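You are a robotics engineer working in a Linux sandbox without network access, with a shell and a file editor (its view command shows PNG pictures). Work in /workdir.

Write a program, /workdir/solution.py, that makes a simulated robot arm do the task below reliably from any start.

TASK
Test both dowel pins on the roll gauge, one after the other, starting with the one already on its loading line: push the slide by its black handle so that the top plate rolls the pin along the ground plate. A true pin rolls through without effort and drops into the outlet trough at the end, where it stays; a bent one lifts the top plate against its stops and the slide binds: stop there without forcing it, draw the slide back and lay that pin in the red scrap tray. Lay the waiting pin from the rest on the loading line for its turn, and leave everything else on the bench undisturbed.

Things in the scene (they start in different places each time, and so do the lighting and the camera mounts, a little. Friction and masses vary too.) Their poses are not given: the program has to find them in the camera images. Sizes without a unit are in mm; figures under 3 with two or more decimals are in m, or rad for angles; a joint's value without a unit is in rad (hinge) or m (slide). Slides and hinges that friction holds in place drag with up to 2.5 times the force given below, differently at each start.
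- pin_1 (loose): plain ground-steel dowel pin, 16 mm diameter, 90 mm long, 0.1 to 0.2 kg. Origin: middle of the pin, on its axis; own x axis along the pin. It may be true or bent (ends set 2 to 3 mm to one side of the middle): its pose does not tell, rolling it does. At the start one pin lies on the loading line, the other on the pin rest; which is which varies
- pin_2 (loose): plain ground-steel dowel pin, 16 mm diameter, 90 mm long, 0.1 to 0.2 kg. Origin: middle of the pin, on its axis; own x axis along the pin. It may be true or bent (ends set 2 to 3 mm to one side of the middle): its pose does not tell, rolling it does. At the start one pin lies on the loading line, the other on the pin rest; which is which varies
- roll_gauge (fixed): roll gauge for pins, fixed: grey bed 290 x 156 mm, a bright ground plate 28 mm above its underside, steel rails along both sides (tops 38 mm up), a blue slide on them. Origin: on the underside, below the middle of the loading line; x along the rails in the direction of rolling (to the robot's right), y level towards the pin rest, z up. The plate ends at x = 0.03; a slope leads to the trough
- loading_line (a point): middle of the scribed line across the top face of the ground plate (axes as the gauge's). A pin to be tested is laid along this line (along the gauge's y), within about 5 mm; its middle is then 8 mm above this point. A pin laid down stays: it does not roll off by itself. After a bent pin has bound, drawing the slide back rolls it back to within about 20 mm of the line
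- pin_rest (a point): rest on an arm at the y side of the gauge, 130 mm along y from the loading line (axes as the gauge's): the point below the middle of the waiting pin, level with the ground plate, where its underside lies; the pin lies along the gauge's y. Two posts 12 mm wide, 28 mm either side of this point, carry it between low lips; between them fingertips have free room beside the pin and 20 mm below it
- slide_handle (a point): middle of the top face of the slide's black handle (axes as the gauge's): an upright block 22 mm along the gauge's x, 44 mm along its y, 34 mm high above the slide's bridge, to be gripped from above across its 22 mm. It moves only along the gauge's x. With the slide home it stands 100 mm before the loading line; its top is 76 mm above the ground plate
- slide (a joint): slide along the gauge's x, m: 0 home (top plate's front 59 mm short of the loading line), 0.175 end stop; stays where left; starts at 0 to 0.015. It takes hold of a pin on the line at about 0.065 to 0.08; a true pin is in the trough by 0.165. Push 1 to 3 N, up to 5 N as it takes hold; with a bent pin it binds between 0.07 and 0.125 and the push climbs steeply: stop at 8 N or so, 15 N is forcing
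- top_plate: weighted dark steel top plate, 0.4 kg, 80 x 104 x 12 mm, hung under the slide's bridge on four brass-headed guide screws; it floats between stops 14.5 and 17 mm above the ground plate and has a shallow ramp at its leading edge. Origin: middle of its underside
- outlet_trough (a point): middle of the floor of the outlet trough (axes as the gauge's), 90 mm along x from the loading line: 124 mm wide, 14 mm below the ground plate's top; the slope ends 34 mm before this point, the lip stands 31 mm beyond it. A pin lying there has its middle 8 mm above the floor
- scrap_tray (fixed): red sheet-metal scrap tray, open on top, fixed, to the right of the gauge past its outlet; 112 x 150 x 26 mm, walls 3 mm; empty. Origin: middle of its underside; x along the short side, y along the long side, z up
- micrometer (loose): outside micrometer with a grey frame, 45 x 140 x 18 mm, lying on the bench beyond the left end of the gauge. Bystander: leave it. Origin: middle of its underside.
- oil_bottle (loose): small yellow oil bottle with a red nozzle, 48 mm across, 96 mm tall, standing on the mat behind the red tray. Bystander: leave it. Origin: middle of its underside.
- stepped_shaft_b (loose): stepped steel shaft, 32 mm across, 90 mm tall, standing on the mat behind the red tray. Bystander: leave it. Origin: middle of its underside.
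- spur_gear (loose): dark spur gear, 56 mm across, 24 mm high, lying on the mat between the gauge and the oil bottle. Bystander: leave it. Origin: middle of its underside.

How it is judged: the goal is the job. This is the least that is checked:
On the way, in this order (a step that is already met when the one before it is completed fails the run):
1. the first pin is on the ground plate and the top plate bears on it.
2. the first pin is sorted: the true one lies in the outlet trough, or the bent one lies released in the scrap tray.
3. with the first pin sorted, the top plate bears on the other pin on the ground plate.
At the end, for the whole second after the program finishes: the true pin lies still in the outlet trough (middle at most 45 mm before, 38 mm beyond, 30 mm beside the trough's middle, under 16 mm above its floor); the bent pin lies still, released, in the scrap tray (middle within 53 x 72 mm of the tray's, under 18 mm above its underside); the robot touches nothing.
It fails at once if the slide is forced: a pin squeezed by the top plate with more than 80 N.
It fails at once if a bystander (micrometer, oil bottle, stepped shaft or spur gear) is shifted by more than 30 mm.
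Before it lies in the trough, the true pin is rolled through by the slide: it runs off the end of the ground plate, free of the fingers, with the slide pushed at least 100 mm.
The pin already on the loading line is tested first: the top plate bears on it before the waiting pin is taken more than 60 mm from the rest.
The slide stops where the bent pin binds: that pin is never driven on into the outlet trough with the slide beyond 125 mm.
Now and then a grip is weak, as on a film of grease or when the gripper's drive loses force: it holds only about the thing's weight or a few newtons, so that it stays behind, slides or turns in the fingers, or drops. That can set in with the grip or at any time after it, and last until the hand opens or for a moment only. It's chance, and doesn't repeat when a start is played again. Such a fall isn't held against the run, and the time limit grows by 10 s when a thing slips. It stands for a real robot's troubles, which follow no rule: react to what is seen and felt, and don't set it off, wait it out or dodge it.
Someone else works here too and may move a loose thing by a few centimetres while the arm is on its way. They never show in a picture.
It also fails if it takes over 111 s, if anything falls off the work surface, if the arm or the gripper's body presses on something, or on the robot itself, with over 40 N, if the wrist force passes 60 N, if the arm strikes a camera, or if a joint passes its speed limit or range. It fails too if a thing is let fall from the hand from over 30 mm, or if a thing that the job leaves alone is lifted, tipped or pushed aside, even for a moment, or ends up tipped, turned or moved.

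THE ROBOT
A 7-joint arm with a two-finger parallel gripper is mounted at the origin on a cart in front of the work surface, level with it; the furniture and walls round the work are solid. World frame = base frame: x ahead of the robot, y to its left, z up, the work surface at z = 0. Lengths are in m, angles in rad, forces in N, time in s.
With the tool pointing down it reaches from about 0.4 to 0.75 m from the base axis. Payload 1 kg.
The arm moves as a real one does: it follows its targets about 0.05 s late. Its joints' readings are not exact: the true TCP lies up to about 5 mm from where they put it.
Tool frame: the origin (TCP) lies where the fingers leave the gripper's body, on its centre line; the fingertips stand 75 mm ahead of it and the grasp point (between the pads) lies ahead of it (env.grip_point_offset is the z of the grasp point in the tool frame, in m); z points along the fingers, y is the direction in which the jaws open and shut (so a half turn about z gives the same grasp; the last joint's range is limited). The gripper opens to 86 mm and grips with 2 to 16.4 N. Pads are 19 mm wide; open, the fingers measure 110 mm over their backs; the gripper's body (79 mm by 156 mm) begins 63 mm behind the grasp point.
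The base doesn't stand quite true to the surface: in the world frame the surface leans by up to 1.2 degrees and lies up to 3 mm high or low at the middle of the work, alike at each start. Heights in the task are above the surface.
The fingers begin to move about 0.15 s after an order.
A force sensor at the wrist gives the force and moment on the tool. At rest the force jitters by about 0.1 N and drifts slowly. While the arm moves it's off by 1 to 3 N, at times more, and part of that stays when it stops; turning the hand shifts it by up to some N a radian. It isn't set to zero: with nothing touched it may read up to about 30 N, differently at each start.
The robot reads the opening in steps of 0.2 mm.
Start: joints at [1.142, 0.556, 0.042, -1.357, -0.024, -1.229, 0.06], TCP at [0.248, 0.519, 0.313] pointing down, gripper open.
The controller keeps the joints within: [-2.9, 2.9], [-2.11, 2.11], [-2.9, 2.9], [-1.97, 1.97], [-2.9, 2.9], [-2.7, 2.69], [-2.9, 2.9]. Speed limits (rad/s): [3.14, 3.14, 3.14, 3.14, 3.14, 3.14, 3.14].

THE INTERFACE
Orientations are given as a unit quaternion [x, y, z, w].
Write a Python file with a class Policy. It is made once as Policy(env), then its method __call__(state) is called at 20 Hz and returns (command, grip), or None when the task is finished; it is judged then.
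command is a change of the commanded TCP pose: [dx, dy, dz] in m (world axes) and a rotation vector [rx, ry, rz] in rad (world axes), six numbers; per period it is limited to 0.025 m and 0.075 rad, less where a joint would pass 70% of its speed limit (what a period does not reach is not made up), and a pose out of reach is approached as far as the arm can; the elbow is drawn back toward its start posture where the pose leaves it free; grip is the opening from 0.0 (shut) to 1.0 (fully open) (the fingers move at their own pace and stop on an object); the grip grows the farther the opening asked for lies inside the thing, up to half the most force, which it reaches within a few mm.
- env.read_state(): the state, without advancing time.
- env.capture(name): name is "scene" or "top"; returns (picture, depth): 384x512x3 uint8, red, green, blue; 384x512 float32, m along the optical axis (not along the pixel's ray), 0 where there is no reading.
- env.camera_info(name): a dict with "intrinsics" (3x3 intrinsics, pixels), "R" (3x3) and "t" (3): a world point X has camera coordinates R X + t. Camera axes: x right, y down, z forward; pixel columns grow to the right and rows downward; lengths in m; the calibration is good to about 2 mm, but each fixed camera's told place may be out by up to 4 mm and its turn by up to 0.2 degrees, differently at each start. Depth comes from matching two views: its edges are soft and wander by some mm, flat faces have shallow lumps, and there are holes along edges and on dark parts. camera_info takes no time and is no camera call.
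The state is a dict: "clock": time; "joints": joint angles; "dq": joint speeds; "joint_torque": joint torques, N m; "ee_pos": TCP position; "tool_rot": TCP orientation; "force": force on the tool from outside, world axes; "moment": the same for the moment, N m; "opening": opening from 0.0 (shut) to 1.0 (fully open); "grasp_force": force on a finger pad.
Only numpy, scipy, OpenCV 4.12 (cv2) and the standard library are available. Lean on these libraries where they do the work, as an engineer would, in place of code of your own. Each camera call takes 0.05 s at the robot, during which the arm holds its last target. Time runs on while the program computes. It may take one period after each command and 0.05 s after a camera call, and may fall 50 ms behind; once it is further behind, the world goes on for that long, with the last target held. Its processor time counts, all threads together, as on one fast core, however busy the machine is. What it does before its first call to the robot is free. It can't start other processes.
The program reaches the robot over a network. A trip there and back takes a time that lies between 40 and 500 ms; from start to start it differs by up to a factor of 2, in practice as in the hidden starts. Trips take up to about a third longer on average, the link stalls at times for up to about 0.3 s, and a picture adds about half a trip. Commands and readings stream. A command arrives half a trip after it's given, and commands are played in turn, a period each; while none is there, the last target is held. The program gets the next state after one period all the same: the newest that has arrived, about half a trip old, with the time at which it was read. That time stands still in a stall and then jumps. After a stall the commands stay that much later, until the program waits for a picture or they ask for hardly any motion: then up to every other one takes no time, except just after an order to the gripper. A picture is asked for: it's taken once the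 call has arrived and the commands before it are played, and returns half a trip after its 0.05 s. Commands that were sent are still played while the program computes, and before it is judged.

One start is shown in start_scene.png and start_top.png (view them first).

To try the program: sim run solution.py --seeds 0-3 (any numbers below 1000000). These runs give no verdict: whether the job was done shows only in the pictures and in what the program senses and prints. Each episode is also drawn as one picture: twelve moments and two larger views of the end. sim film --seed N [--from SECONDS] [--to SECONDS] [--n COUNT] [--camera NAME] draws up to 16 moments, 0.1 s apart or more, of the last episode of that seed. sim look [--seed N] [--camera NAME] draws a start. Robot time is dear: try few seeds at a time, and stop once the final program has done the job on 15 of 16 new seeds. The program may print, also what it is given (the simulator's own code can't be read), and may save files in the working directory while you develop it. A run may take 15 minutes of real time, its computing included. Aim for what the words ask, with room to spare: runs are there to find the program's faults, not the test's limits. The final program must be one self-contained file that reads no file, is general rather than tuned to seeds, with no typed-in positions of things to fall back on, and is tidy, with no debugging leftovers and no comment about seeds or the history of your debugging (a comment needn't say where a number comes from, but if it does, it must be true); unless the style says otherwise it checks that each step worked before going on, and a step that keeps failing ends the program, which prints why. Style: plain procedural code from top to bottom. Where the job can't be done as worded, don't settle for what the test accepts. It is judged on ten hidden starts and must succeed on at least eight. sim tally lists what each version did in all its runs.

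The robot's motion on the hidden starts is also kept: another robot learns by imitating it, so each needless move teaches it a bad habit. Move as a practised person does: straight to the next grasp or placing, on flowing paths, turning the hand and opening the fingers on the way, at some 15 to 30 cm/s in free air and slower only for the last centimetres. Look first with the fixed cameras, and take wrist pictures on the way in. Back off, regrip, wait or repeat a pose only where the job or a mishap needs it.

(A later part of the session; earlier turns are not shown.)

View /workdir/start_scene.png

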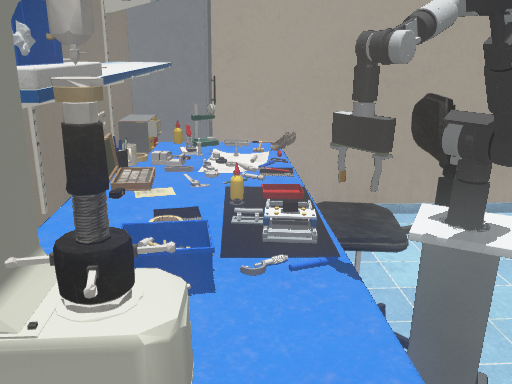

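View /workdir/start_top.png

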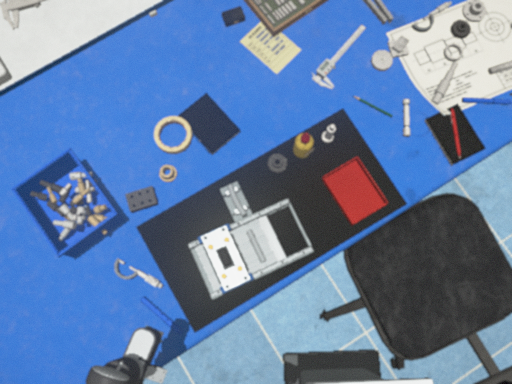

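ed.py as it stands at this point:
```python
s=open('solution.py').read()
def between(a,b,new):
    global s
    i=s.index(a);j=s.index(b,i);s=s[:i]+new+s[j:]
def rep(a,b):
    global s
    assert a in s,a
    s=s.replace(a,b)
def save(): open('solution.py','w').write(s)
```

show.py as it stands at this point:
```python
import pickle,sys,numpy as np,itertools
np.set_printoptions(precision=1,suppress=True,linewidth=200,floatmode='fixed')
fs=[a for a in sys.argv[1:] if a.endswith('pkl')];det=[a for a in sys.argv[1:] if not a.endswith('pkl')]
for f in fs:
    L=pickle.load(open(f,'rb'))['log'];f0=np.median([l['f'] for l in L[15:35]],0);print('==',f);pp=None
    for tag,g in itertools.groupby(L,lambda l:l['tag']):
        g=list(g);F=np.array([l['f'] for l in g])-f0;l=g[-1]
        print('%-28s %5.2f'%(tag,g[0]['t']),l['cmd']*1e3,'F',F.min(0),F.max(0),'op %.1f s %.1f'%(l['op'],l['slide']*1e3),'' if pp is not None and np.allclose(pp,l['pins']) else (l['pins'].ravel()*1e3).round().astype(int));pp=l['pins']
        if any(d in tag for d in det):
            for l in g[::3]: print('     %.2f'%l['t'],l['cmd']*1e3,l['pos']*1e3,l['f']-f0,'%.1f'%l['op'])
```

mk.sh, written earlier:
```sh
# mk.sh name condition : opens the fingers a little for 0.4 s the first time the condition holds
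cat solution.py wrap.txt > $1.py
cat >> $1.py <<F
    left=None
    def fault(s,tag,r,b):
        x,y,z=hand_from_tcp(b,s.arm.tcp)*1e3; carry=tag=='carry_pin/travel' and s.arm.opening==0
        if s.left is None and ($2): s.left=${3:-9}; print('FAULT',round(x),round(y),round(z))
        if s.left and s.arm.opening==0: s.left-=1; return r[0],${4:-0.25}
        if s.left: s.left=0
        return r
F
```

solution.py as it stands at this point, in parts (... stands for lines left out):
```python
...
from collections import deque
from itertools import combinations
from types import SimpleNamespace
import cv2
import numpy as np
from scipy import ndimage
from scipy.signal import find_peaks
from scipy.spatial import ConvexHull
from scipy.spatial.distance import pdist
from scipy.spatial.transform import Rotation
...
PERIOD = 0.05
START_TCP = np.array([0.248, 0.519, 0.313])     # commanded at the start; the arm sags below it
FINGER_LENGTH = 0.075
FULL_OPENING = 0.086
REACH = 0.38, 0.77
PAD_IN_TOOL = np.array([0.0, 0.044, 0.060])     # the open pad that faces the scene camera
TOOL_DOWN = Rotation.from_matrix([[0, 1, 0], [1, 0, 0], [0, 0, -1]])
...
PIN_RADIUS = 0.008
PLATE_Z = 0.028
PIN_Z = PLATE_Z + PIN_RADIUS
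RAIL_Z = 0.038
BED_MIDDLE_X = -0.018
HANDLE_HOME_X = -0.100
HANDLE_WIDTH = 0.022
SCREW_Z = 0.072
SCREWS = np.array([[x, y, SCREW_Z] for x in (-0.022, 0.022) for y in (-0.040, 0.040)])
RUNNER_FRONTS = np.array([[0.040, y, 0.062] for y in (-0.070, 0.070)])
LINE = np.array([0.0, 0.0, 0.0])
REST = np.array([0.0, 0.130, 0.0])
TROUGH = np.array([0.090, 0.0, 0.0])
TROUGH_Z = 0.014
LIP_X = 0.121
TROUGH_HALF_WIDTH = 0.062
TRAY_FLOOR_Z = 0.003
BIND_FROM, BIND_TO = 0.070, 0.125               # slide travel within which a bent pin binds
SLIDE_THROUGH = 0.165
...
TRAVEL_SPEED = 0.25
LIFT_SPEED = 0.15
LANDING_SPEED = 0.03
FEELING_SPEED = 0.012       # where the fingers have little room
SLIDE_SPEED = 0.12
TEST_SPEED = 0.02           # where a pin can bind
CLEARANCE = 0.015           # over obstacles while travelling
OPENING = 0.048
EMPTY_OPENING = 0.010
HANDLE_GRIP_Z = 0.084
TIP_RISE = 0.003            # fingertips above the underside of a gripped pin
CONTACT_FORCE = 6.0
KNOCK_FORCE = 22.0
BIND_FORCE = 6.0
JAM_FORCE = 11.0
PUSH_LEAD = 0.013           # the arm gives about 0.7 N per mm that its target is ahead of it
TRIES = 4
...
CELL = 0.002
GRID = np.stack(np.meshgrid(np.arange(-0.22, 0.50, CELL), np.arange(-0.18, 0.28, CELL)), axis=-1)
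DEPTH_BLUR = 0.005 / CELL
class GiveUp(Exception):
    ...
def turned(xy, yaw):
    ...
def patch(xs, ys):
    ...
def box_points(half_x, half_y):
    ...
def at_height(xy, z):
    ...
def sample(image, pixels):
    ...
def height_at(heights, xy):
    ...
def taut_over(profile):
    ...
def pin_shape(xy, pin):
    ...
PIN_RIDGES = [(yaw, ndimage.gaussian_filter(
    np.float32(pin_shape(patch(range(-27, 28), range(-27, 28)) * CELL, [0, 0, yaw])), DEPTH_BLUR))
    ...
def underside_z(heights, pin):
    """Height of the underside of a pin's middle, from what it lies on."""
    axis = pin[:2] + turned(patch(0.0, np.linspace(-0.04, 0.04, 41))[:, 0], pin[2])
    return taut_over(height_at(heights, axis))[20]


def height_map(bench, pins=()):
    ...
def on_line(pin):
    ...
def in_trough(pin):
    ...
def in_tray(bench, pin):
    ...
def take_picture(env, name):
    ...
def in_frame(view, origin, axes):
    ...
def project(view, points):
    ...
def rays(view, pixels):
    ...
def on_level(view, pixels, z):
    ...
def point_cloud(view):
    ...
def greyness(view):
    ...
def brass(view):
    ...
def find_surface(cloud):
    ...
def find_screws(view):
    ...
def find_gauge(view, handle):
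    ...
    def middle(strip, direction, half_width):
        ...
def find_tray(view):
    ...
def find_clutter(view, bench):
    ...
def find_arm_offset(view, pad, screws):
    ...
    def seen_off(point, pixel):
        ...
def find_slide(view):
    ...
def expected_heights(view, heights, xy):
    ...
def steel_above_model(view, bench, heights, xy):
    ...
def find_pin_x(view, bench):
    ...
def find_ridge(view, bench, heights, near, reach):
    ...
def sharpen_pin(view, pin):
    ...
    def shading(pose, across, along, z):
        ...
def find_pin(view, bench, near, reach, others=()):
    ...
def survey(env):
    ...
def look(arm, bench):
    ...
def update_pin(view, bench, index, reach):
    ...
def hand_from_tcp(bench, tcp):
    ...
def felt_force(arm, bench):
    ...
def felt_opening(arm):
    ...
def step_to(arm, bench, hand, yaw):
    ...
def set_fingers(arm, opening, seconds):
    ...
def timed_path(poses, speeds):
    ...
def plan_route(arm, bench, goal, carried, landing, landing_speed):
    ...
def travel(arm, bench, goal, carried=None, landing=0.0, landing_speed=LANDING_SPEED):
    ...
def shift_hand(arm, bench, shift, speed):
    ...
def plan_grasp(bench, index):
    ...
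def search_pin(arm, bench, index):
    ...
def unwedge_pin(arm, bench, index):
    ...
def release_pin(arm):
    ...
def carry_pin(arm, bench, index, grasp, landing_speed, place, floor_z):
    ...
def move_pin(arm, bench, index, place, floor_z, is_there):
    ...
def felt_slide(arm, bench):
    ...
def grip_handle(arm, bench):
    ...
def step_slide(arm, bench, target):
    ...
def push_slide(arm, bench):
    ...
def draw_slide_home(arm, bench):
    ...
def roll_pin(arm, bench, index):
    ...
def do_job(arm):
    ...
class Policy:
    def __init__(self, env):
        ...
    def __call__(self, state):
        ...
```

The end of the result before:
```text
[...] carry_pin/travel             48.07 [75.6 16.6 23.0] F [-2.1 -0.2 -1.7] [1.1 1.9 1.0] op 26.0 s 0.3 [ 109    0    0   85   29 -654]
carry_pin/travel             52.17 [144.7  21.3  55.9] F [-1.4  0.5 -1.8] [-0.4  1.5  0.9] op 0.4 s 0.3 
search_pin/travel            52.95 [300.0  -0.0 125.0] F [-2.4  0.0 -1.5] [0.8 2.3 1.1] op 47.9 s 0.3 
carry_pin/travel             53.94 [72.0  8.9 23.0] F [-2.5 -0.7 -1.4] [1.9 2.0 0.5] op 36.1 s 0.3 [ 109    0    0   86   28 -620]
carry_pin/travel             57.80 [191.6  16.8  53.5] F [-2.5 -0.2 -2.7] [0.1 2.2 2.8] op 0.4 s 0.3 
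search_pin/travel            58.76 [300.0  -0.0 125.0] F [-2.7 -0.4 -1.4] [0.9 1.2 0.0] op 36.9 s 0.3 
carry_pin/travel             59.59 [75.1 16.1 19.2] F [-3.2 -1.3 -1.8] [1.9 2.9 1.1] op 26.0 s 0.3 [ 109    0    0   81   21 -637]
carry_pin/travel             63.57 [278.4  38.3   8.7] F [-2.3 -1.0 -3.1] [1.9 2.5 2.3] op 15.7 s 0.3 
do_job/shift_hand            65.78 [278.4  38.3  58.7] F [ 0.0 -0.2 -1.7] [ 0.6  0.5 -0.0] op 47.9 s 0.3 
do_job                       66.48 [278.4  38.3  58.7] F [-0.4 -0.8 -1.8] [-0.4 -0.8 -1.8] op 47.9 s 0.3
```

```bash
cd /workdir; python3 - <<'E'
from ed import *
rep("np.linspace(-0.04, 0.04, 41)","np.linspace(-0.034, 0.034, 41)")
save()
E
mv data/r_* old
bash mk.sh f1 "carry and y<30" 14; sim run f1.py --seeds 9
bash mk.sh f2 "carry and 60<y<100 and x<20" ; sim run f2.py --seeds 12
bash mk.sh f4 "carry and 95<x<150 and y<60" ; sim run f4.py --seeds 7
python3 show.py data/r_*.pkl | grep -v "set_fing\|slide\|handle" | cut -c1-170; cat solution.py
```

View /workdir/pics/film_29_4.png

```text
seed 9: ran (32.32 s, 0.75 s of it while the program computed)
  peaks (forces smoothed over 0.04 s; joint_speed as a share of its limit): {'wrist_N': 13.24, 'joint_speed': 0.35}
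  printed:
    pin 1 is bent: the slide bound
    FAULT -6 -1 31
    pin 1 was missed, slipped or met something: looking for it
    pin 2 is true: it rolled through
    data/r_18559651.pkl [ 1.9 -4.1  3.6]
seed 9 drawn, picture: /workdir/pics/film_30_9.png
1 run
seed 12: ran (34.61 s, 0.87 s of it while the program computed)
  peaks (forces smoothed over 0.04 s; joint_speed as a share of its limit): {'wrist_N': 12.71, 'joint_speed': 0.33}
  printed:
    pin 1 is true: it rolled through
    FAULT -2 97 56
    pin 2 was missed, slipped or met something: looking for it
    pin 2 is bent: the slide bound
    data/r_18643115.pkl [ 4.9 -0.   4.1]
seed 12 drawn, picture: /workdir/pics/film_31_12.png
1 run
seed 7: ran (34.69 s, 0.85 s of it while the program computed)
  peaks (forces smoothed over 0.04 s; joint_speed as a share of its limit): {'wrist_N': 14.58, 'joint_speed': 0.34}
  printed:
    pin 1 is true: it rolled through
    pin 2 is bent: the slide bound
    FAULT 101 6 56
    pin 2 was missed, slipped or met something: looking for it
    data/r_18724017.pkl [ 2.8 -1.1 -0.3]
seed 7 drawn, picture: /workdir/pics/film_32_7.png
1 run
== data/r_18559651.pkl
carry_pin/travel              6.99 [-6.0 -0.9 31.0] F [-1.6 -7.4 -2.0] [1.6 0.4 2.2] op 46.0 s 4.3 [ -6  -1 -17  -1 134 -35]
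carry_pin/travel              9.47 [238.7  -1.9  47.6] F [-1.6 -1.8 -2.0] [1.2 1.0 1.3] op 0.4 s 4.3 
search_pin/travel            10.92 [300.0  -0.0 125.0] F [-1.4 -1.6 -1.6] [1.2 0.2 0.5] op 41.1 s 4.3 
carry_pin/travel             11.61 [-4.6 -1.5 31.0] F [-2.3 -1.8 -1.3] [2.3 0.9 0.8] op 46.0 s 4.3 [ -5  -1 -17  -1 134 -35]
carry_pin/travel             15.69 [273.0  -2.0   6.5] F [-2.7 -3.5 -4.1] [1.4 1.4 0.5] op 15.9 s 4.3 
carry_pin/travel             17.93 [ -1.1 133.5  31.0] F [-3.1 -1.9 -2.2] [2.3 2.2 1.0] op 46.0 s 4.3 
carry_pin/travel             21.16 [-0.0 -0.0 31.5] F [-0.8 -2.0 -4.3] [0.5 1.6 0.7] op 15.7 s 4.3 
do_job/shift_hand            30.16 [ 71.2  -0.4 134.1] F [-0.1 -3.1 -2.0] [0.8 0.8 0.2] op 47.9 s 167.3 
do_job                       30.77 [ 71.2  -0.4 134.1] F [-0.3  0.8  0.7] [-0.3  0.8  0.7] op 47.9 s 167.3 
== data/r_18643115.pkl
carry_pin/travel              9.97 [ -3.1 130.5  31.0] F [-2.0 -5.2 -1.9] [0.9 1.8 7.0] op 46.0 s -0.2 [110   2   0  -3 130 -17]
carry_pin/travel             12.86 [-0.8 34.7 56.0] F [-1.2 -0.9 -1.5] [-0.2  1.7  4.3] op 0.8 s -0.2 
search_pin/travel            13.60 [-180.0    0.0  125.0] F [-1.1 -1.3 -1.0] [1.0 1.3 1.3] op 47.9 s -0.2 
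carry_pin/travel             14.87 [ -3.0 130.0  31.0] F [-2.6 -2.4 -0.6] [1.9 3.0 1.7] op 46.0 s -0.2 [110   2   0  -3 130   0]
carry_pin/travel             18.67 [ 0.0  0.0 31.5] F [-1.2 -3.6 -3.2] [0.6 2.3 1.3] op 15.9 s -0.2 
carry_pin/travel             27.23 [-4.0  0.0 31.0] F [-2.2 -1.6 -1.8] [0.5 2.3 2.6] op 46.0 s -0.2 [110   2   0  -4   0   0]
carry_pin/travel             29.82 [316.7  22.3   6.5] F [-3.2 -2.1 -3.1] [1.3 1.0 1.9] op 15.9 s -0.2 
do_job/shift_hand            32.26 [316.7  22.3  56.5] F [-0.4 -0.6 -1.8] [0.6 0.2 0.2] op 47.7 s -0.2 
do_job                       32.89 [316.7  22.3  56.5] F [-0.3 -0.1 -1.6] [-0.3 -0.1 -1.6] op 47.9 s -0.2 
== data/r_18724017.pkl
carry_pin/travel             10.07 [ -0.6 131.0  31.0] F [-2.9 -5.8 -0.9] [3.0 2.0 2.4] op 46.0 s 0.3 [109  -2 -17  -1 131 -17]
carry_pin/travel             13.03 [-0.0  0.0 31.5] F [-0.4 -1.4 -2.7] [1.8 2.1 1.0] op 15.9 s 0.3 
carry_pin/travel             21.12 [ 0.0  0.0 31.0] F [-1.0 -1.7 -1.2] [1.3 3.7 2.8] op 46.0 s 0.3 
carry_pin/travel             23.72 [108.2   6.2  56.0] F [-1.9 -0.8 -1.1] [0.6 0.8 1.5] op 0.6 s 0.3 
search_pin/travel            24.57 [300.0  -0.0 125.0] F [-2.1 -1.3 -0.6] [1.8 0.4 1.3] op 47.9 s 0.3 
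carry_pin/travel             25.70 [-3.0 -2.5 31.0] F [-1.8 -1.0 -0.9] [2.7 0.7 1.4] op 46.0 s 0.3 [109  -2 -17  -3  -2   0]
carry_pin/travel             29.88 [342.1  19.6   6.5] F [-2.9 -1.8 -2.8] [4.1 2.2 0.6] op 15.9 s 0.3 
do_job/shift_hand            32.43 [342.1  19.6  56.5] F [-0.7 -0.9 -1.5] [0.4 0.6 0.6] op 47.9 s 0.3 
do_job                       33.09 [342.1  19.6  56.5] F [-0.3 -0.7  0.1] [-0.3 -0.7  0.1] op 47.9 s 0.3 
"""Test two dowel pins on the roll gauge and sort them.

Positions are in the gauge's frame (x along the rails, y towards the pin rest, z up) unless
called "world", in m. The hand's position is the point between its fingertips. A flat pose is
(x, y, yaw); at yaw 0 a pin lies along y and the jaws shut along x.
The steps are generators that yield one (command, grip) a period; do_job() is the whole job.
"""
from collections import deque
from itertools import combinations
from types import SimpleNamespace

import cv2
import numpy as np
from scipy import ndimage
from scipy.signal import find_peaks
from scipy.spatial import ConvexHull
from scipy.spatial.distance import pdist
from scipy.spatial.transform import Rotation

# The robot
PERIOD = 0.05
START_TCP = np.array([0.248, 0.519, 0.313])     # commanded at the start; the arm sags below it
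FINGER_LENGTH = 0.075
FULL_OPENING = 0.086
REACH = 0.38, 0.77
PAD_IN_TOOL = np.array([0.0, 0.044, 0.060])     # the open pad that faces the scene camera
TOOL_DOWN = Rotation.from_matrix([[0, 1, 0], [1, 0, 0], [0, 0, -1]])

# The things
PIN_RADIUS = 0.008
PLATE_Z = 0.028
PIN_Z = PLATE_Z + PIN_RADIUS
RAIL_Z = 0.038
BED_MIDDLE_X = -0.018
HANDLE_HOME_X = -0.100
HANDLE_WIDTH = 0.022
SCREW_Z = 0.072
SCREWS = np.array([[x, y, SCREW_Z] for x in (-0.022, 0.022) for y in (-0.040, 0.040)])
RUNNER_FRONTS = np.array([[0.040, y, 0.062] for y in (-0.070, 0.070)])
LINE = np.array([0.0, 0.0, 0.0])
REST = np.array([0.0, 0.130, 0.0])
TROUGH = np.array([0.090, 0.0, 0.0])
TROUGH_Z = 0.014
LIP_X = 0.121
TROUGH_HALF_WIDTH = 0.062
TRAY_FLOOR_Z = 0.003
BIND_FROM, BIND_TO = 0.070, 0.125               # slide travel within which a bent pin binds
SLIDE_THROUGH = 0.165

# How the job is done
TRAVEL_SPEED = 0.25
LIFT_SPEED = 0.15
LANDING_SPEED = 0.03
FEELING_SPEED = 0.012       # where the fingers have little room
SLIDE_SPEED = 0.12
TEST_SPEED = 0.02           # where a pin can bind
CLEARANCE = 0.015           # over obstacles while travelling
OPENING = 0.048
EMPTY_OPENING = 0.010
HANDLE_GRIP_Z = 0.084
TIP_RISE = 0.003            # fingertips above the underside of a gripped pin
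CONTACT_FORCE = 6.0
KNOCK_FORCE = 22.0
BIND_FORCE = 6.0
JAM_FORCE = 11.0
PUSH_LEAD = 0.013           # the arm gives about 0.7 N per mm that its target is ahead of it
TRIES = 4

# The grid on which the work area is mapped
CELL = 0.002
GRID = np.stack(np.meshgrid(np.arange(-0.22, 0.50, CELL), np.arange(-0.18, 0.28, CELL)), axis=-1)
DEPTH_BLUR = 0.005 / CELL


class GiveUp(Exception):
    """A step keeps failing."""


# ---------------------------------------------------------------- geometry

def turned(xy, yaw):
    x, y = np.moveaxis(np.asarray(xy, float), -1, 0)
    return np.stack([x * np.cos(yaw) - y * np.sin(yaw), x * np.sin(yaw) + y * np.cos(yaw)], axis=-1)


def patch(xs, ys):
    return np.stack(np.meshgrid(xs, ys), axis=-1)


def box_points(half_x, half_y):
    """Points that cover a rectangle, at most 4 mm apart."""
    return patch(*(np.linspace(-h, h, int(h / 0.002) + 2) for h in (half_x, half_y))).reshape(-1, 2)


def at_height(xy, z):
    return np.insert(xy, 2, z, axis=-1)


def sample(image, pixels):
    """Values of a one-channel image at (column, row) positions."""
    return ndimage.map_coordinates(image, [pixels[..., 1], pixels[..., 0]], order=1, mode="nearest")


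def height_at(heights, xy):
    return sample(heights, (xy - GRID[0, 0]) / CELL)


def taut_over(profile):
    """Heights of a string pulled taut over evenly spaced heights."""
    n = len(profile)
    corners = np.sort(ConvexHull([*enumerate(profile), (0, -1), (n - 1, -1)]).vertices)[:-2]
    return np.interp(np.arange(n), corners, profile[corners])


def pin_shape(xy, pin):
    """Height of a pin's top above its underside at these points, 0 beside it."""
    across, along = np.moveaxis(np.abs(turned(xy - pin[:2], -pin[2])), -1, 0)
    top = PIN_RADIUS + np.sqrt(np.clip(PIN_RADIUS ** 2 - across ** 2, 0, None))
    return np.where((across < PIN_RADIUS) & (along < 0.045), top, 0.0)


# How a pin at each yaw shows in the depth picture
PIN_RIDGES = [(yaw, ndimage.gaussian_filter(
    np.float32(pin_shape(patch(range(-27, 28), range(-27, 28)) * CELL, [0, 0, yaw])), DEPTH_BLUR))
    for yaw in np.radians(np.arange(-90, 90, 7.5))]


def underside_z(heights, pin):
    """Height of the underside of a pin's middle, from what it lies on."""
    axis = pin[:2] + turned(patch(0.0, np.linspace(-0.034, 0.034, 41))[:, 0], pin[2])
    return taut_over(height_at(heights, axis))[20]


def height_map(bench, pins=()):
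    """Model of the work area on GRID: gauge, slide, tray, clutter and the given pins."""
    x, y = GRID[..., 0], GRID[..., 1]
    bed = (abs(x - BED_MIDDLE_X) < 0.145) & (abs(y) < 0.079)
    posts = abs(abs(y - REST[1]) - 0.028) < 0.0065
    from_handle = abs(x - HANDLE_HOME_X - bench.slide)
    beyond_tray = (abs(turned(GRID - bench.tray[:2], -bench.tray[2])) - [0.056, 0.075]).max(axis=-1)
    heights = bench.clutter.copy()
    for where, z in [
            (bed, np.interp(x, [-0.152, -0.150, 0.030, 0.056], [TROUGH_Z, PLATE_Z, PLATE_Z, TROUGH_Z])),
            (bed & (x > LIP_X), 0.034),                                 # lip of the trough
            (bed & (abs(y) > TROUGH_HALF_WIDTH), RAIL_Z),
            ((abs(x) < 0.027) & (abs(y - 0.128) < 0.051), 0.010),       # arm of the rest
            (posts & (abs(x) < 0.017), np.where(abs(x) < 0.009, PLATE_Z, 0.033)),
            ((from_handle < 0.042) & (abs(y) < 0.079), SCREW_Z),        # slide
            ((from_handle < 0.011) & (abs(y) < 0.023), 0.104),          # handle
            (beyond_tray < 0, np.where(beyond_tray < -0.003, TRAY_FLOOR_Z, 0.026))]:
        heights = np.where(where, z, heights)
    for pin in pins:
        shape = pin_shape(GRID, pin)
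        heights = np.maximum(heights, (shape > 0) * (shape + underside_z(heights, pin)))
    return heights


def on_line(pin):
    return bool(np.all(abs(pin - LINE) < [0.009, 0.010, 0.12]))


def in_trough(pin):
    return bool(np.all(abs(pin - TROUGH)[:2] < [0.042, 0.030]))


def in_tray(bench, pin):
    return bool(np.all(abs(turned((pin - bench.tray)[:2], -bench.tray[2])) < [0.050, 0.069])
                and underside_z(height_map(bench), pin) < 0.008)


# ---------------------------------------------------------------- seeing

def take_picture(env, name):
    """A picture with its camera's calibration against the world."""
    rgb, depth = env.capture(name)
    info = env.camera_info(name)
    return SimpleNamespace(rgb=rgb.astype(np.float32), depth=depth,
                           K=info["intrinsics"], R=info["R"], t=info["t"])


def in_frame(view, origin, axes):
    """The same picture, calibrated against another frame."""
    return SimpleNamespace(**{**vars(view), "R": view.R @ axes, "t": view.R @ origin + view.t})


def project(view, points):
    scaled = (points @ view.R.T + view.t) @ view.K.T
    return scaled[..., :2] / scaled[..., 2:]


def rays(view, pixels):
    """The camera's place, and the step along each pixel's ray for 1 m of depth."""
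    return -view.t @ view.R, at_height(pixels, 1.0) @ (np.linalg.inv(view.K).T @ view.R)


def on_level(view, pixels, z):
    eye, ray = rays(view, pixels)
    return eye + ray * (z - eye[2]) / ray[..., 2:]


def point_cloud(view):
    """A point for each pixel; small holes are filled and the rest lie at the camera."""
    depth = np.where(view.depth > 0, view.depth, cv2.medianBlur(view.depth, 5))
    eye, ray = rays(view, patch(*(np.arange(float(n)) for n in depth.shape[::-1])))
    return eye + ray * depth[..., None]


def greyness(view):
    """High on steel; low on the black mat, the blue bench and the red tray."""
    return np.minimum(view.rgb[..., 0], view.rgb[..., 2])


def brass(view):
    """How much each pixel looks like a small yellow spot, whatever the light's tint."""
    yellow = np.log((np.minimum(view.rgb[..., 0], view.rgb[..., 1]) + 15) / (view.rgb[..., 2] + 15))
    spots = cv2.morphologyEx(np.maximum(yellow, -0.1), cv2.MORPH_TOPHAT, np.ones((9, 9), np.uint8))
    return cv2.GaussianBlur(spots, (0, 0), 1.2)


def find_surface(cloud):
    """World origin and axes of a frame that lies in the work surface."""
    points = cloud[::4, ::4].reshape(-1, 3)
    terms = at_height(points[:, :2], 1.0)
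    plane = np.zeros(3)
    for band in (0.03, 0.015, 0.010, 0.008, 0.008):
        near = abs(points[:, 2] - terms @ plane) < band
        plane = np.linalg.lstsq(terms[near], points[near, 2], rcond=None)[0]
    return np.array([0, 0, plane[2]]), Rotation.from_rotvec([plane[1], -plane[0], 0]).as_matrix()


def find_screws(view):
    """Flat pose of the rectangle of the slide's four brass screws, or None."""
    spots = brass(view)
    peaks = (spots == cv2.dilate(spots, np.ones((7, 7), np.uint8))) & (spots > 0.15)
    rows, columns = np.nonzero(peaks & (abs(point_cloud(view)[..., 2] - SCREW_Z) < 0.02))
    pixels = np.c_[columns, rows][np.argsort(-spots[rows, columns])[:12]]
    around = pixels[:, None] + patch(np.arange(-3.0, 4), np.arange(-3.0, 4)).reshape(-1, 2)
    weights = sample(spots, around)[..., None] ** 2
    places = on_level(view, (around * weights).sum(axis=1) / weights.sum(axis=1), SCREW_Z)[:, :2]
    for four in map(np.array, combinations(places, 4)):
        if abs(np.sort(pdist(four)) - np.sort(pdist(SCREWS))).max() < 0.004:
            x_axis = np.linalg.svd(four - four.mean(axis=0))[2][1]
            x_axis *= -np.sign(x_axis[1])       # the gauge rolls to the robot's right
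            return np.r_[four.mean(axis=0), np.arctan2(x_axis[1], x_axis[0])]
    return None


def find_gauge(view, handle):
    """Flat pose of the gauge from the outer edges of its rails, given the handle's."""
    grey = greyness(view)
    shifts = np.arange(-0.014, 0.014, 0.00025)

    def middle(strip, direction, half_width):
        """How far along direction from this strip the middle between two edges lies."""
        sides = []
        for edge in (-half_width, half_width):
            xy = handle[:2] + turned(strip + np.outer(shifts + edge, direction)[:, None], handle[2])
            sides.append(sample(grey, project(view, at_height(xy, RAIL_Z))).mean(axis=1))
        return shifts[ndimage.gaussian_filter1d(sides[0] - sides[1], 6, order=1).argmax()]

    guess = BED_MIDDLE_X - HANDLE_HOME_X - 0.0075
    rails = patch(guess, [-0.074, -0.071, -0.068, 0.068, 0.071, 0.074])[:, 0]
    line_x = guess + middle(rails, [1, 0], 0.145) - BED_MIDDLE_X
    stretches = [np.linspace(-0.160, -0.148, 7), np.linspace(0.060, 0.120, 30)]
    sideways = [middle(patch(line_x + xs, 0.0)[0], [0, 1], 0.078) for xs in stretches]
    skew = np.polyfit([xs.mean() for xs in stretches], sideways, 1)[0]
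< truncated lines 327-579 >
...ng / 2 + 0.012, 0.010)
    for points, above_tips in ((low_part, -TIP_RISE * carrying), (box_points(0.078, 0.045), 0.070)):
        under = height_at(heights, arc[:, None, :2] + turned(points, arc[:, 3:])).max(axis=1)
        arc[:, 2] = np.maximum(arc[:, 2], under - above_tips + CLEARANCE)
    arc[-1, 2] = max(arc[-1, 2], goal[2] + landing)
    arc[:, 2] = taut_over(arc[:, 2])
    return timed_path([start, *arc, goal + [0, 0, landing, 0], goal],
                      [LIFT_SPEED, *[TRAVEL_SPEED] * (len(arc) - 1), 0.10, landing_speed])


def travel(arm, bench, goal, carried=None, landing=0.0, landing_speed=LANDING_SPEED):
    """Take the hand to a pose; returns "arrived", "blocked", or "lost" if the carried pin is gone."""
    path = plan_route(arm, bench, np.array(goal), carried, landing, landing_speed)
    forces = []
    for pose, stride in zip(path, np.gradient(path, axis=0)):
        yield step_to(arm, bench, pose[:3], pose[3])
        forces.append(felt_force(arm, bench))
        force = forces[-1] - np.median(forces, axis=0)
        if (stride[2] < 0 and force[2] > CONTACT_FORCE) or np.linalg.norm(force) > KNOCK_FORCE:
            relief = np.clip(hand_from_tcp(bench, arm.state["ee_pos"]) - pose[:3], -0.012, 0.012)
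            yield step_to(arm, bench, pose[:3] + relief, pose[3])
            return "blocked"
        if carried is not None and felt_opening(arm) < EMPTY_OPENING:
            for share in (0.8, 1.4, 1.8, 2.0):
                coasting = pose + share * stride * [1, 1, 0, 1]
                yield step_to(arm, bench, coasting[:3], coasting[3])
            return "lost"
    return "arrived"


def shift_hand(arm, bench, shift, speed):
    start = np.r_[hand_from_tcp(bench, arm.tcp), arm.yaw]
    for pose in timed_path([start, start + [*shift, 0]], speed):
        yield step_to(arm, bench, pose[:3], pose[3])


# ---------------------------------------------------------------- handling the pins

def plan_grasp(bench, index):
    """The grasp that gets deepest round a pin, near its middle and with play beside the pads.

    It lies `along` the pin from its middle and is `shallow` by what obstacles keep it up.
    """
    pin = bench.pins[index]
    heights = height_map(bench, [bench.pins[1 - index]])
    wanted_z = underside_z(heights, pin) + TIP_RISE
    shifts = patch(np.arange(-6, 7) * 0.002, np.arange(-8, 9) * 0.004).reshape(-1, 2)
    middles = pin[:2] + turned(shifts, pin[2])
    grasps = []
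    for opening in (0.046, 0.036, 0.026):
        z = np.full(len(shifts), wanted_z)
        for points, above_tips in ((box_points(opening / 2 + 0.007, 0.015), -0.002),
                                   (box_points(opening / 2 + 0.014, 0.012), 0.020),
                                   (box_points(0.078, 0.028), 0.072)):
            under = height_at(heights, middles[:, None] + turned(points, pin[2])).max(axis=1)
            z = np.maximum(z, under - above_tips)
        play = opening / 2 - PIN_RADIUS - abs(shifts[:, 0])
        cost = 5 * (z - wanted_z) + 0.5 * abs(shifts[:, 1]) - play + (play < 0.002)
        best = cost.argmin()
        grasps.append(SimpleNamespace(cost=cost[best], pose=np.r_[middles[best], z[best], pin[2]],
                                      opening=opening, along=shifts[best, 1], shallow=z[best] - wanted_z))
    return min(grasps, key=lambda grasp: grasp.cost)


def search_pin(arm, bench, index):
    """After a mishap: take the arm out of the top camera's way and find the pin again."""
    hand = hand_from_tcp(bench, arm.tcp)
    for x, y in sorted([(HANDLE_HOME_X - 0.08, 0.0), (0.30, 0.0)], key=lambda p: abs(p[0] - hand[0])):
        yield from travel(arm, bench, [x, y, 0.125, 0.0])
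        view = look(arm, bench)
        if find_pin(view, bench, bench.pins[1 - index], 0.008) is None:
            update_pin(view, bench, 1 - index, 0.045)
        if update_pin(view, bench, index, np.inf):
            return
    raise GiveUp(f"pin {index + 1} is not seen anywhere it could be picked up")


def unwedge_pin(arm, bench, index):
    """Swing one end of a pin in the trough clear of the lip, or of the other pin.

    The shut fingers press on that end, holding the pin against the opposite rail, and drag it.
    """
    x, y, yaw = bench.pins[index]
    side = 1.0 if y < 0 else -1.0
    end = np.array([x, y]) + turned([0, side * 0.045], yaw)
    gap = [min(end[0], LIP_X - 0.013), (end[1] + side * TROUGH_HALF_WIDTH) / 2, TROUGH_Z + 0.004, np.pi / 2]
    arm.opening = 0.0
    if (yield from travel(arm, bench, gap, landing=0.022, landing_speed=FEELING_SPEED)) != "arrived":
        return
    hand, free_force = hand_from_tcp(bench, arm.tcp), felt_force(arm, bench)
    while side * (felt_force(arm, bench) - free_force)[1] < 7.0 and side * hand[1] > 0.023:
        hand[1] -= side * FEELING_SPEED * PERIOD
        yield step_to(arm, bench, hand, arm.yaw)
    yield from shift_hand(arm, bench, [-0.036, 0, 0.002], 0.03)
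    yield from shift_hand(arm, bench, [0, side * 0.012, 0], 0.04)


def release_pin(arm):
    """Open the fingers; False if the readings, which come late, show they had lost the pin."""
    for period in range(40):
        yield from set_fingers(arm, OPENING, PERIOD)
        if felt_opening(arm) < EMPTY_OPENING:
            return False
        if period >= 5 and np.linalg.norm(arm.state["ee_pos"] - arm.tcp) < 0.006:
            break
    return True


def carry_pin(arm, bench, index, grasp, landing_speed, place, floor_z):
    """One try at picking a pin up and laying it down at a flat pose; True if it went as planned."""
    arm.opening = grasp.opening
    yield from travel(arm, bench, grasp.pose, landing=0.015, landing_speed=landing_speed)
    if hand_from_tcp(bench, arm.tcp)[2] > grasp.pose[2] + 0.005:
        return False
    yield from set_fingers(arm, 0.0, 0.4)
    x, y = place[:2] + turned([0, grasp.along], place[2])
    goal = [x, y, floor_z + TIP_RISE + grasp.shallow + 0.0005, place[2]]
    if (yield from travel(arm, bench, goal, carried=index, landing=0.008)) == "lost":
        arm.opening = OPENING
        return False
    bench.pins[index] = place.copy()
    held = yield from release_pin(arm)
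    return held and hand_from_tcp(bench, arm.tcp)[2] < goal[2] + 0.006


def move_pin(arm, bench, index, place, floor_z, is_there):
    """Lay a pin at a place, picking it up again if it is missed or slips."""
    for attempt in range(TRIES + 2):
        grasp = plan_grasp(bench, index)
        speed = FEELING_SPEED if attempt else LANDING_SPEED
        if grasp.shallow > 0.004 and in_trough(bench.pins[index]):
            print(f"pin {index + 1} is wedged in the trough: freeing it")
            yield from unwedge_pin(arm, bench, index)
        elif (yield from carry_pin(arm, bench, index, grasp, speed, place, floor_z)):
            return
        else:
            print(f"pin {index + 1} was missed, slipped or met something: looking for it")
        yield from search_pin(arm, bench, index)
        if is_there(bench.pins[index]):
            return
    raise GiveUp(f"pin {index + 1} could not be picked up and laid down")


# ---------------------------------------------------------------- working the slide

def felt_slide(arm, bench):
    return hand_from_tcp(bench, arm.state["ee_pos"])[0] - HANDLE_HOME_X


def grip_handle(arm, bench):
    """Take hold of the handle; returns the picture taken as the fingers shut."""
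    for _ in range(TRIES):
        arm.opening = OPENING
        goal = [HANDLE_HOME_X + bench.slide, 0.0, HANDLE_GRIP_Z, 0.0]
        if (yield from travel(arm, bench, goal, landing=0.003)) == "arrived":
            arm.free_force, arm.give = felt_force(arm, bench), np.zeros(3)
            yield from set_fingers(arm, 0.0, 0.4)
            view = look(arm, bench)
            if abs(felt_opening(arm) - HANDLE_WIDTH) < 0.003:
                seen = find_slide(view)
                if not bench.x_known and seen is not None and abs(seen - bench.slide) < 0.015:
                    bench.offset[0] += felt_slide(arm, bench) - seen
                    bench.x_known = True
                bench.slide = felt_slide(arm, bench)
                return view
        print("the handle was missed: looking for it")
        yield from set_fingers(arm, OPENING, 0.3)
        yield from travel(arm, bench, [goal[0] - 0.06, 0.0, 0.125, 0.0])
        seen = find_slide(look(arm, bench))
        bench.slide = bench.slide if seen is None else seen
    raise GiveUp("the slide's handle could not be gripped")


def step_slide(arm, bench, target):
    """The order that takes the gripped slide to a travel, giving way across the rails."""
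    force = felt_force(arm, bench) - arm.free_force
    arm.give += 0.15 * (0.00015 * force * [0, 1, 1] - arm.give)
    return step_to(arm, bench, arm.give + [HANDLE_HOME_X + target, 0, HANDLE_GRIP_Z], 0.0)


def push_slide(arm, bench):
    """Push the gripped slide over the pin; returns "through", "bound", "jammed" or "slipped".

    Where a pin can bind, the target leads the last reading by so little that the arm's own
    give limits the push, however late the readings come.
    """
    target = hand_from_tcp(bench, arm.tcp)[0] - HANDLE_HOME_X
    speed, drags = 0.0, []
    for _ in range(round(20 / PERIOD)):
        bench.slide = felt_slide(arm, bench)
        push = (arm.free_force - felt_force(arm, bench))[0]
        if felt_opening(arm) > HANDLE_WIDTH + 0.006:
            bench.slide -= (felt_opening(arm) - HANDLE_WIDTH) / 2
            return "slipped"
        if bench.slide > SLIDE_THROUGH:
            return "through"
        if 0.025 < bench.slide < BIND_FROM - 0.010:
            drags.append(push)
        limit = np.clip(np.median(drags or [0.0]) + 4.5, BIND_FORCE, JAM_FORCE)
        if BIND_FROM - 0.008 < bench.slide < BIND_TO + 0.012 and push > limit:
            return "bound"
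        if push > JAM_FORCE:
            return "jammed"

        if bench.slide > BIND_TO:
            wanted = np.sqrt(0.4 * max(SLIDE_THROUGH + 0.006 - target, 0))
        elif target - max(bench.slide, BIND_FROM) < PUSH_LEAD:
            wanted = np.sqrt(TEST_SPEED ** 2 + 0.4 * max(BIND_FROM - target, 0))
        else:
            wanted = 0.002
        speed = min(wanted, SLIDE_SPEED, speed + 0.02)
        target += speed * PERIOD
        yield step_slide(arm, bench, target)
    raise GiveUp("the slide neither ran through nor bound")


def draw_slide_home(arm, bench):
    """Draw the gripped slide home and let go; returns the picture taken as the fingers open."""
    for _ in range(TRIES):
        speed = LIFT_SPEED if bench.slide > SLIDE_THROUGH else 0.08     # gently with a pin under it
        # Starting from where the slide stands, not from the last target, takes the push off at once.
        for pose in timed_path([[bench.slide + 0.002, 0, 0, 0], [-0.002, 0, 0, 0]], speed):
            yield step_slide(arm, bench, pose[0])
        yield from set_fingers(arm, OPENING, 0.1)
        view = look(arm, bench)
        seen = find_slide(view)
        bench.slide = felt_slide(arm, bench) if seen is None else seen
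        if bench.slide < 0.015:
            return view
        print("the slide stayed behind: gripping it again")
        yield from grip_handle(arm, bench)
    raise GiveUp("the slide could not be drawn home")


def roll_pin(arm, bench, index):
    """Roll the pin on the line; True if it ran through, False if it bound. Keeps the handle."""
    in_place = False
    for _ in range(TRIES):
        view = yield from grip_handle(arm, bench)
        if not in_place:
            x = find_pin_x(view, bench)
            in_place = x is not None and on_line([x, 0, 0])
        if not in_place:
            print(f"pin {index + 1} is not seen on the loading line: looking for it")
            yield from draw_slide_home(arm, bench)
            yield from search_pin(arm, bench, index)
            in_place = on_line(bench.pins[index])
            if not in_place:
                yield from move_pin(arm, bench, index, LINE, PLATE_Z, on_line)
            continue

        outcome = yield from push_slide(arm, bench)
        if outcome in ("through", "bound"):
            return outcome == "through"
        if outcome == "slipped":
            print("the grip on the handle gave way: gripping it again")
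            yield from set_fingers(arm, OPENING, 0.3)
        else:
            print("the slide stuck where no pin binds: starting the test again")
            yield from draw_slide_home(arm, bench)
            in_place = False
    raise GiveUp(f"pin {index + 1} could not be rolled")


# ---------------------------------------------------------------- the job

def do_job(arm):
    for _ in range(TRIES):
        bench = survey(arm.env)
        if bench is not None:
            break
    else:
        raise GiveUp("the gauge, the tray, a pin or the finger pad is not seen")
    tool_x = Rotation.from_quat(arm.state["tool_rot"]).apply([1, 0, 0])
    heading = np.arctan2(-tool_x[0], tool_x[1])
    arm.rotation = Rotation.from_euler("z", heading) * TOOL_DOWN
    arm.yaw = heading - np.arctan2(bench.axes[1, 0], bench.axes[0, 0])

    for index in (0, 1):
        last = index == 1
        if last:
            yield from move_pin(arm, bench, index, LINE, PLATE_Z, on_line)
        is_true = yield from roll_pin(arm, bench, index)
        print(f"pin {index + 1} is", "true: it rolled through" if is_true else "bent: the slide bound")
        if is_true and last:
            yield from set_fingers(arm, OPENING, 0.3)
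            break

        view = yield from draw_slide_home(arm, bench)
        if is_true:
            bench.pins[index] = TROUGH.copy()
            if not update_pin(view, bench, index, 0.045):
                yield from search_pin(arm, bench, index)
            if not in_trough(bench.pins[index]):
                raise GiveUp(f"pin {index + 1} rolled through but is not in the trough")
        else:
            x = find_pin_x(view, bench)
            if x is None:
                yield from search_pin(arm, bench, index)
            else:
                bench.pins[index][0] = x
            yield from move_pin(arm, bench, index, bench.tray, TRAY_FLOOR_Z,
                                lambda pin: in_tray(bench, pin))
        if not last and not update_pin(view if is_true else look(arm, bench), bench, 1, 0.045):
            yield from search_pin(arm, bench, 1)

    yield from shift_hand(arm, bench, [0, 0, 0.05], LIFT_SPEED)


class Policy:
    def __init__(self, env):
        self.arm = SimpleNamespace(env=env, state=None, tcp=START_TCP, rotation=None, yaw=None,
                                   opening=FULL_OPENING, free_force=None, give=None,
                                   recent=deque(maxlen=60))
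        self.job = do_job(self.arm)

    def __call__(self, state):
        self.arm.state = state
        try:
            return next(self.job, None)
        except GiveUp as reason:
            print("stopped:", reason)
            return None
```

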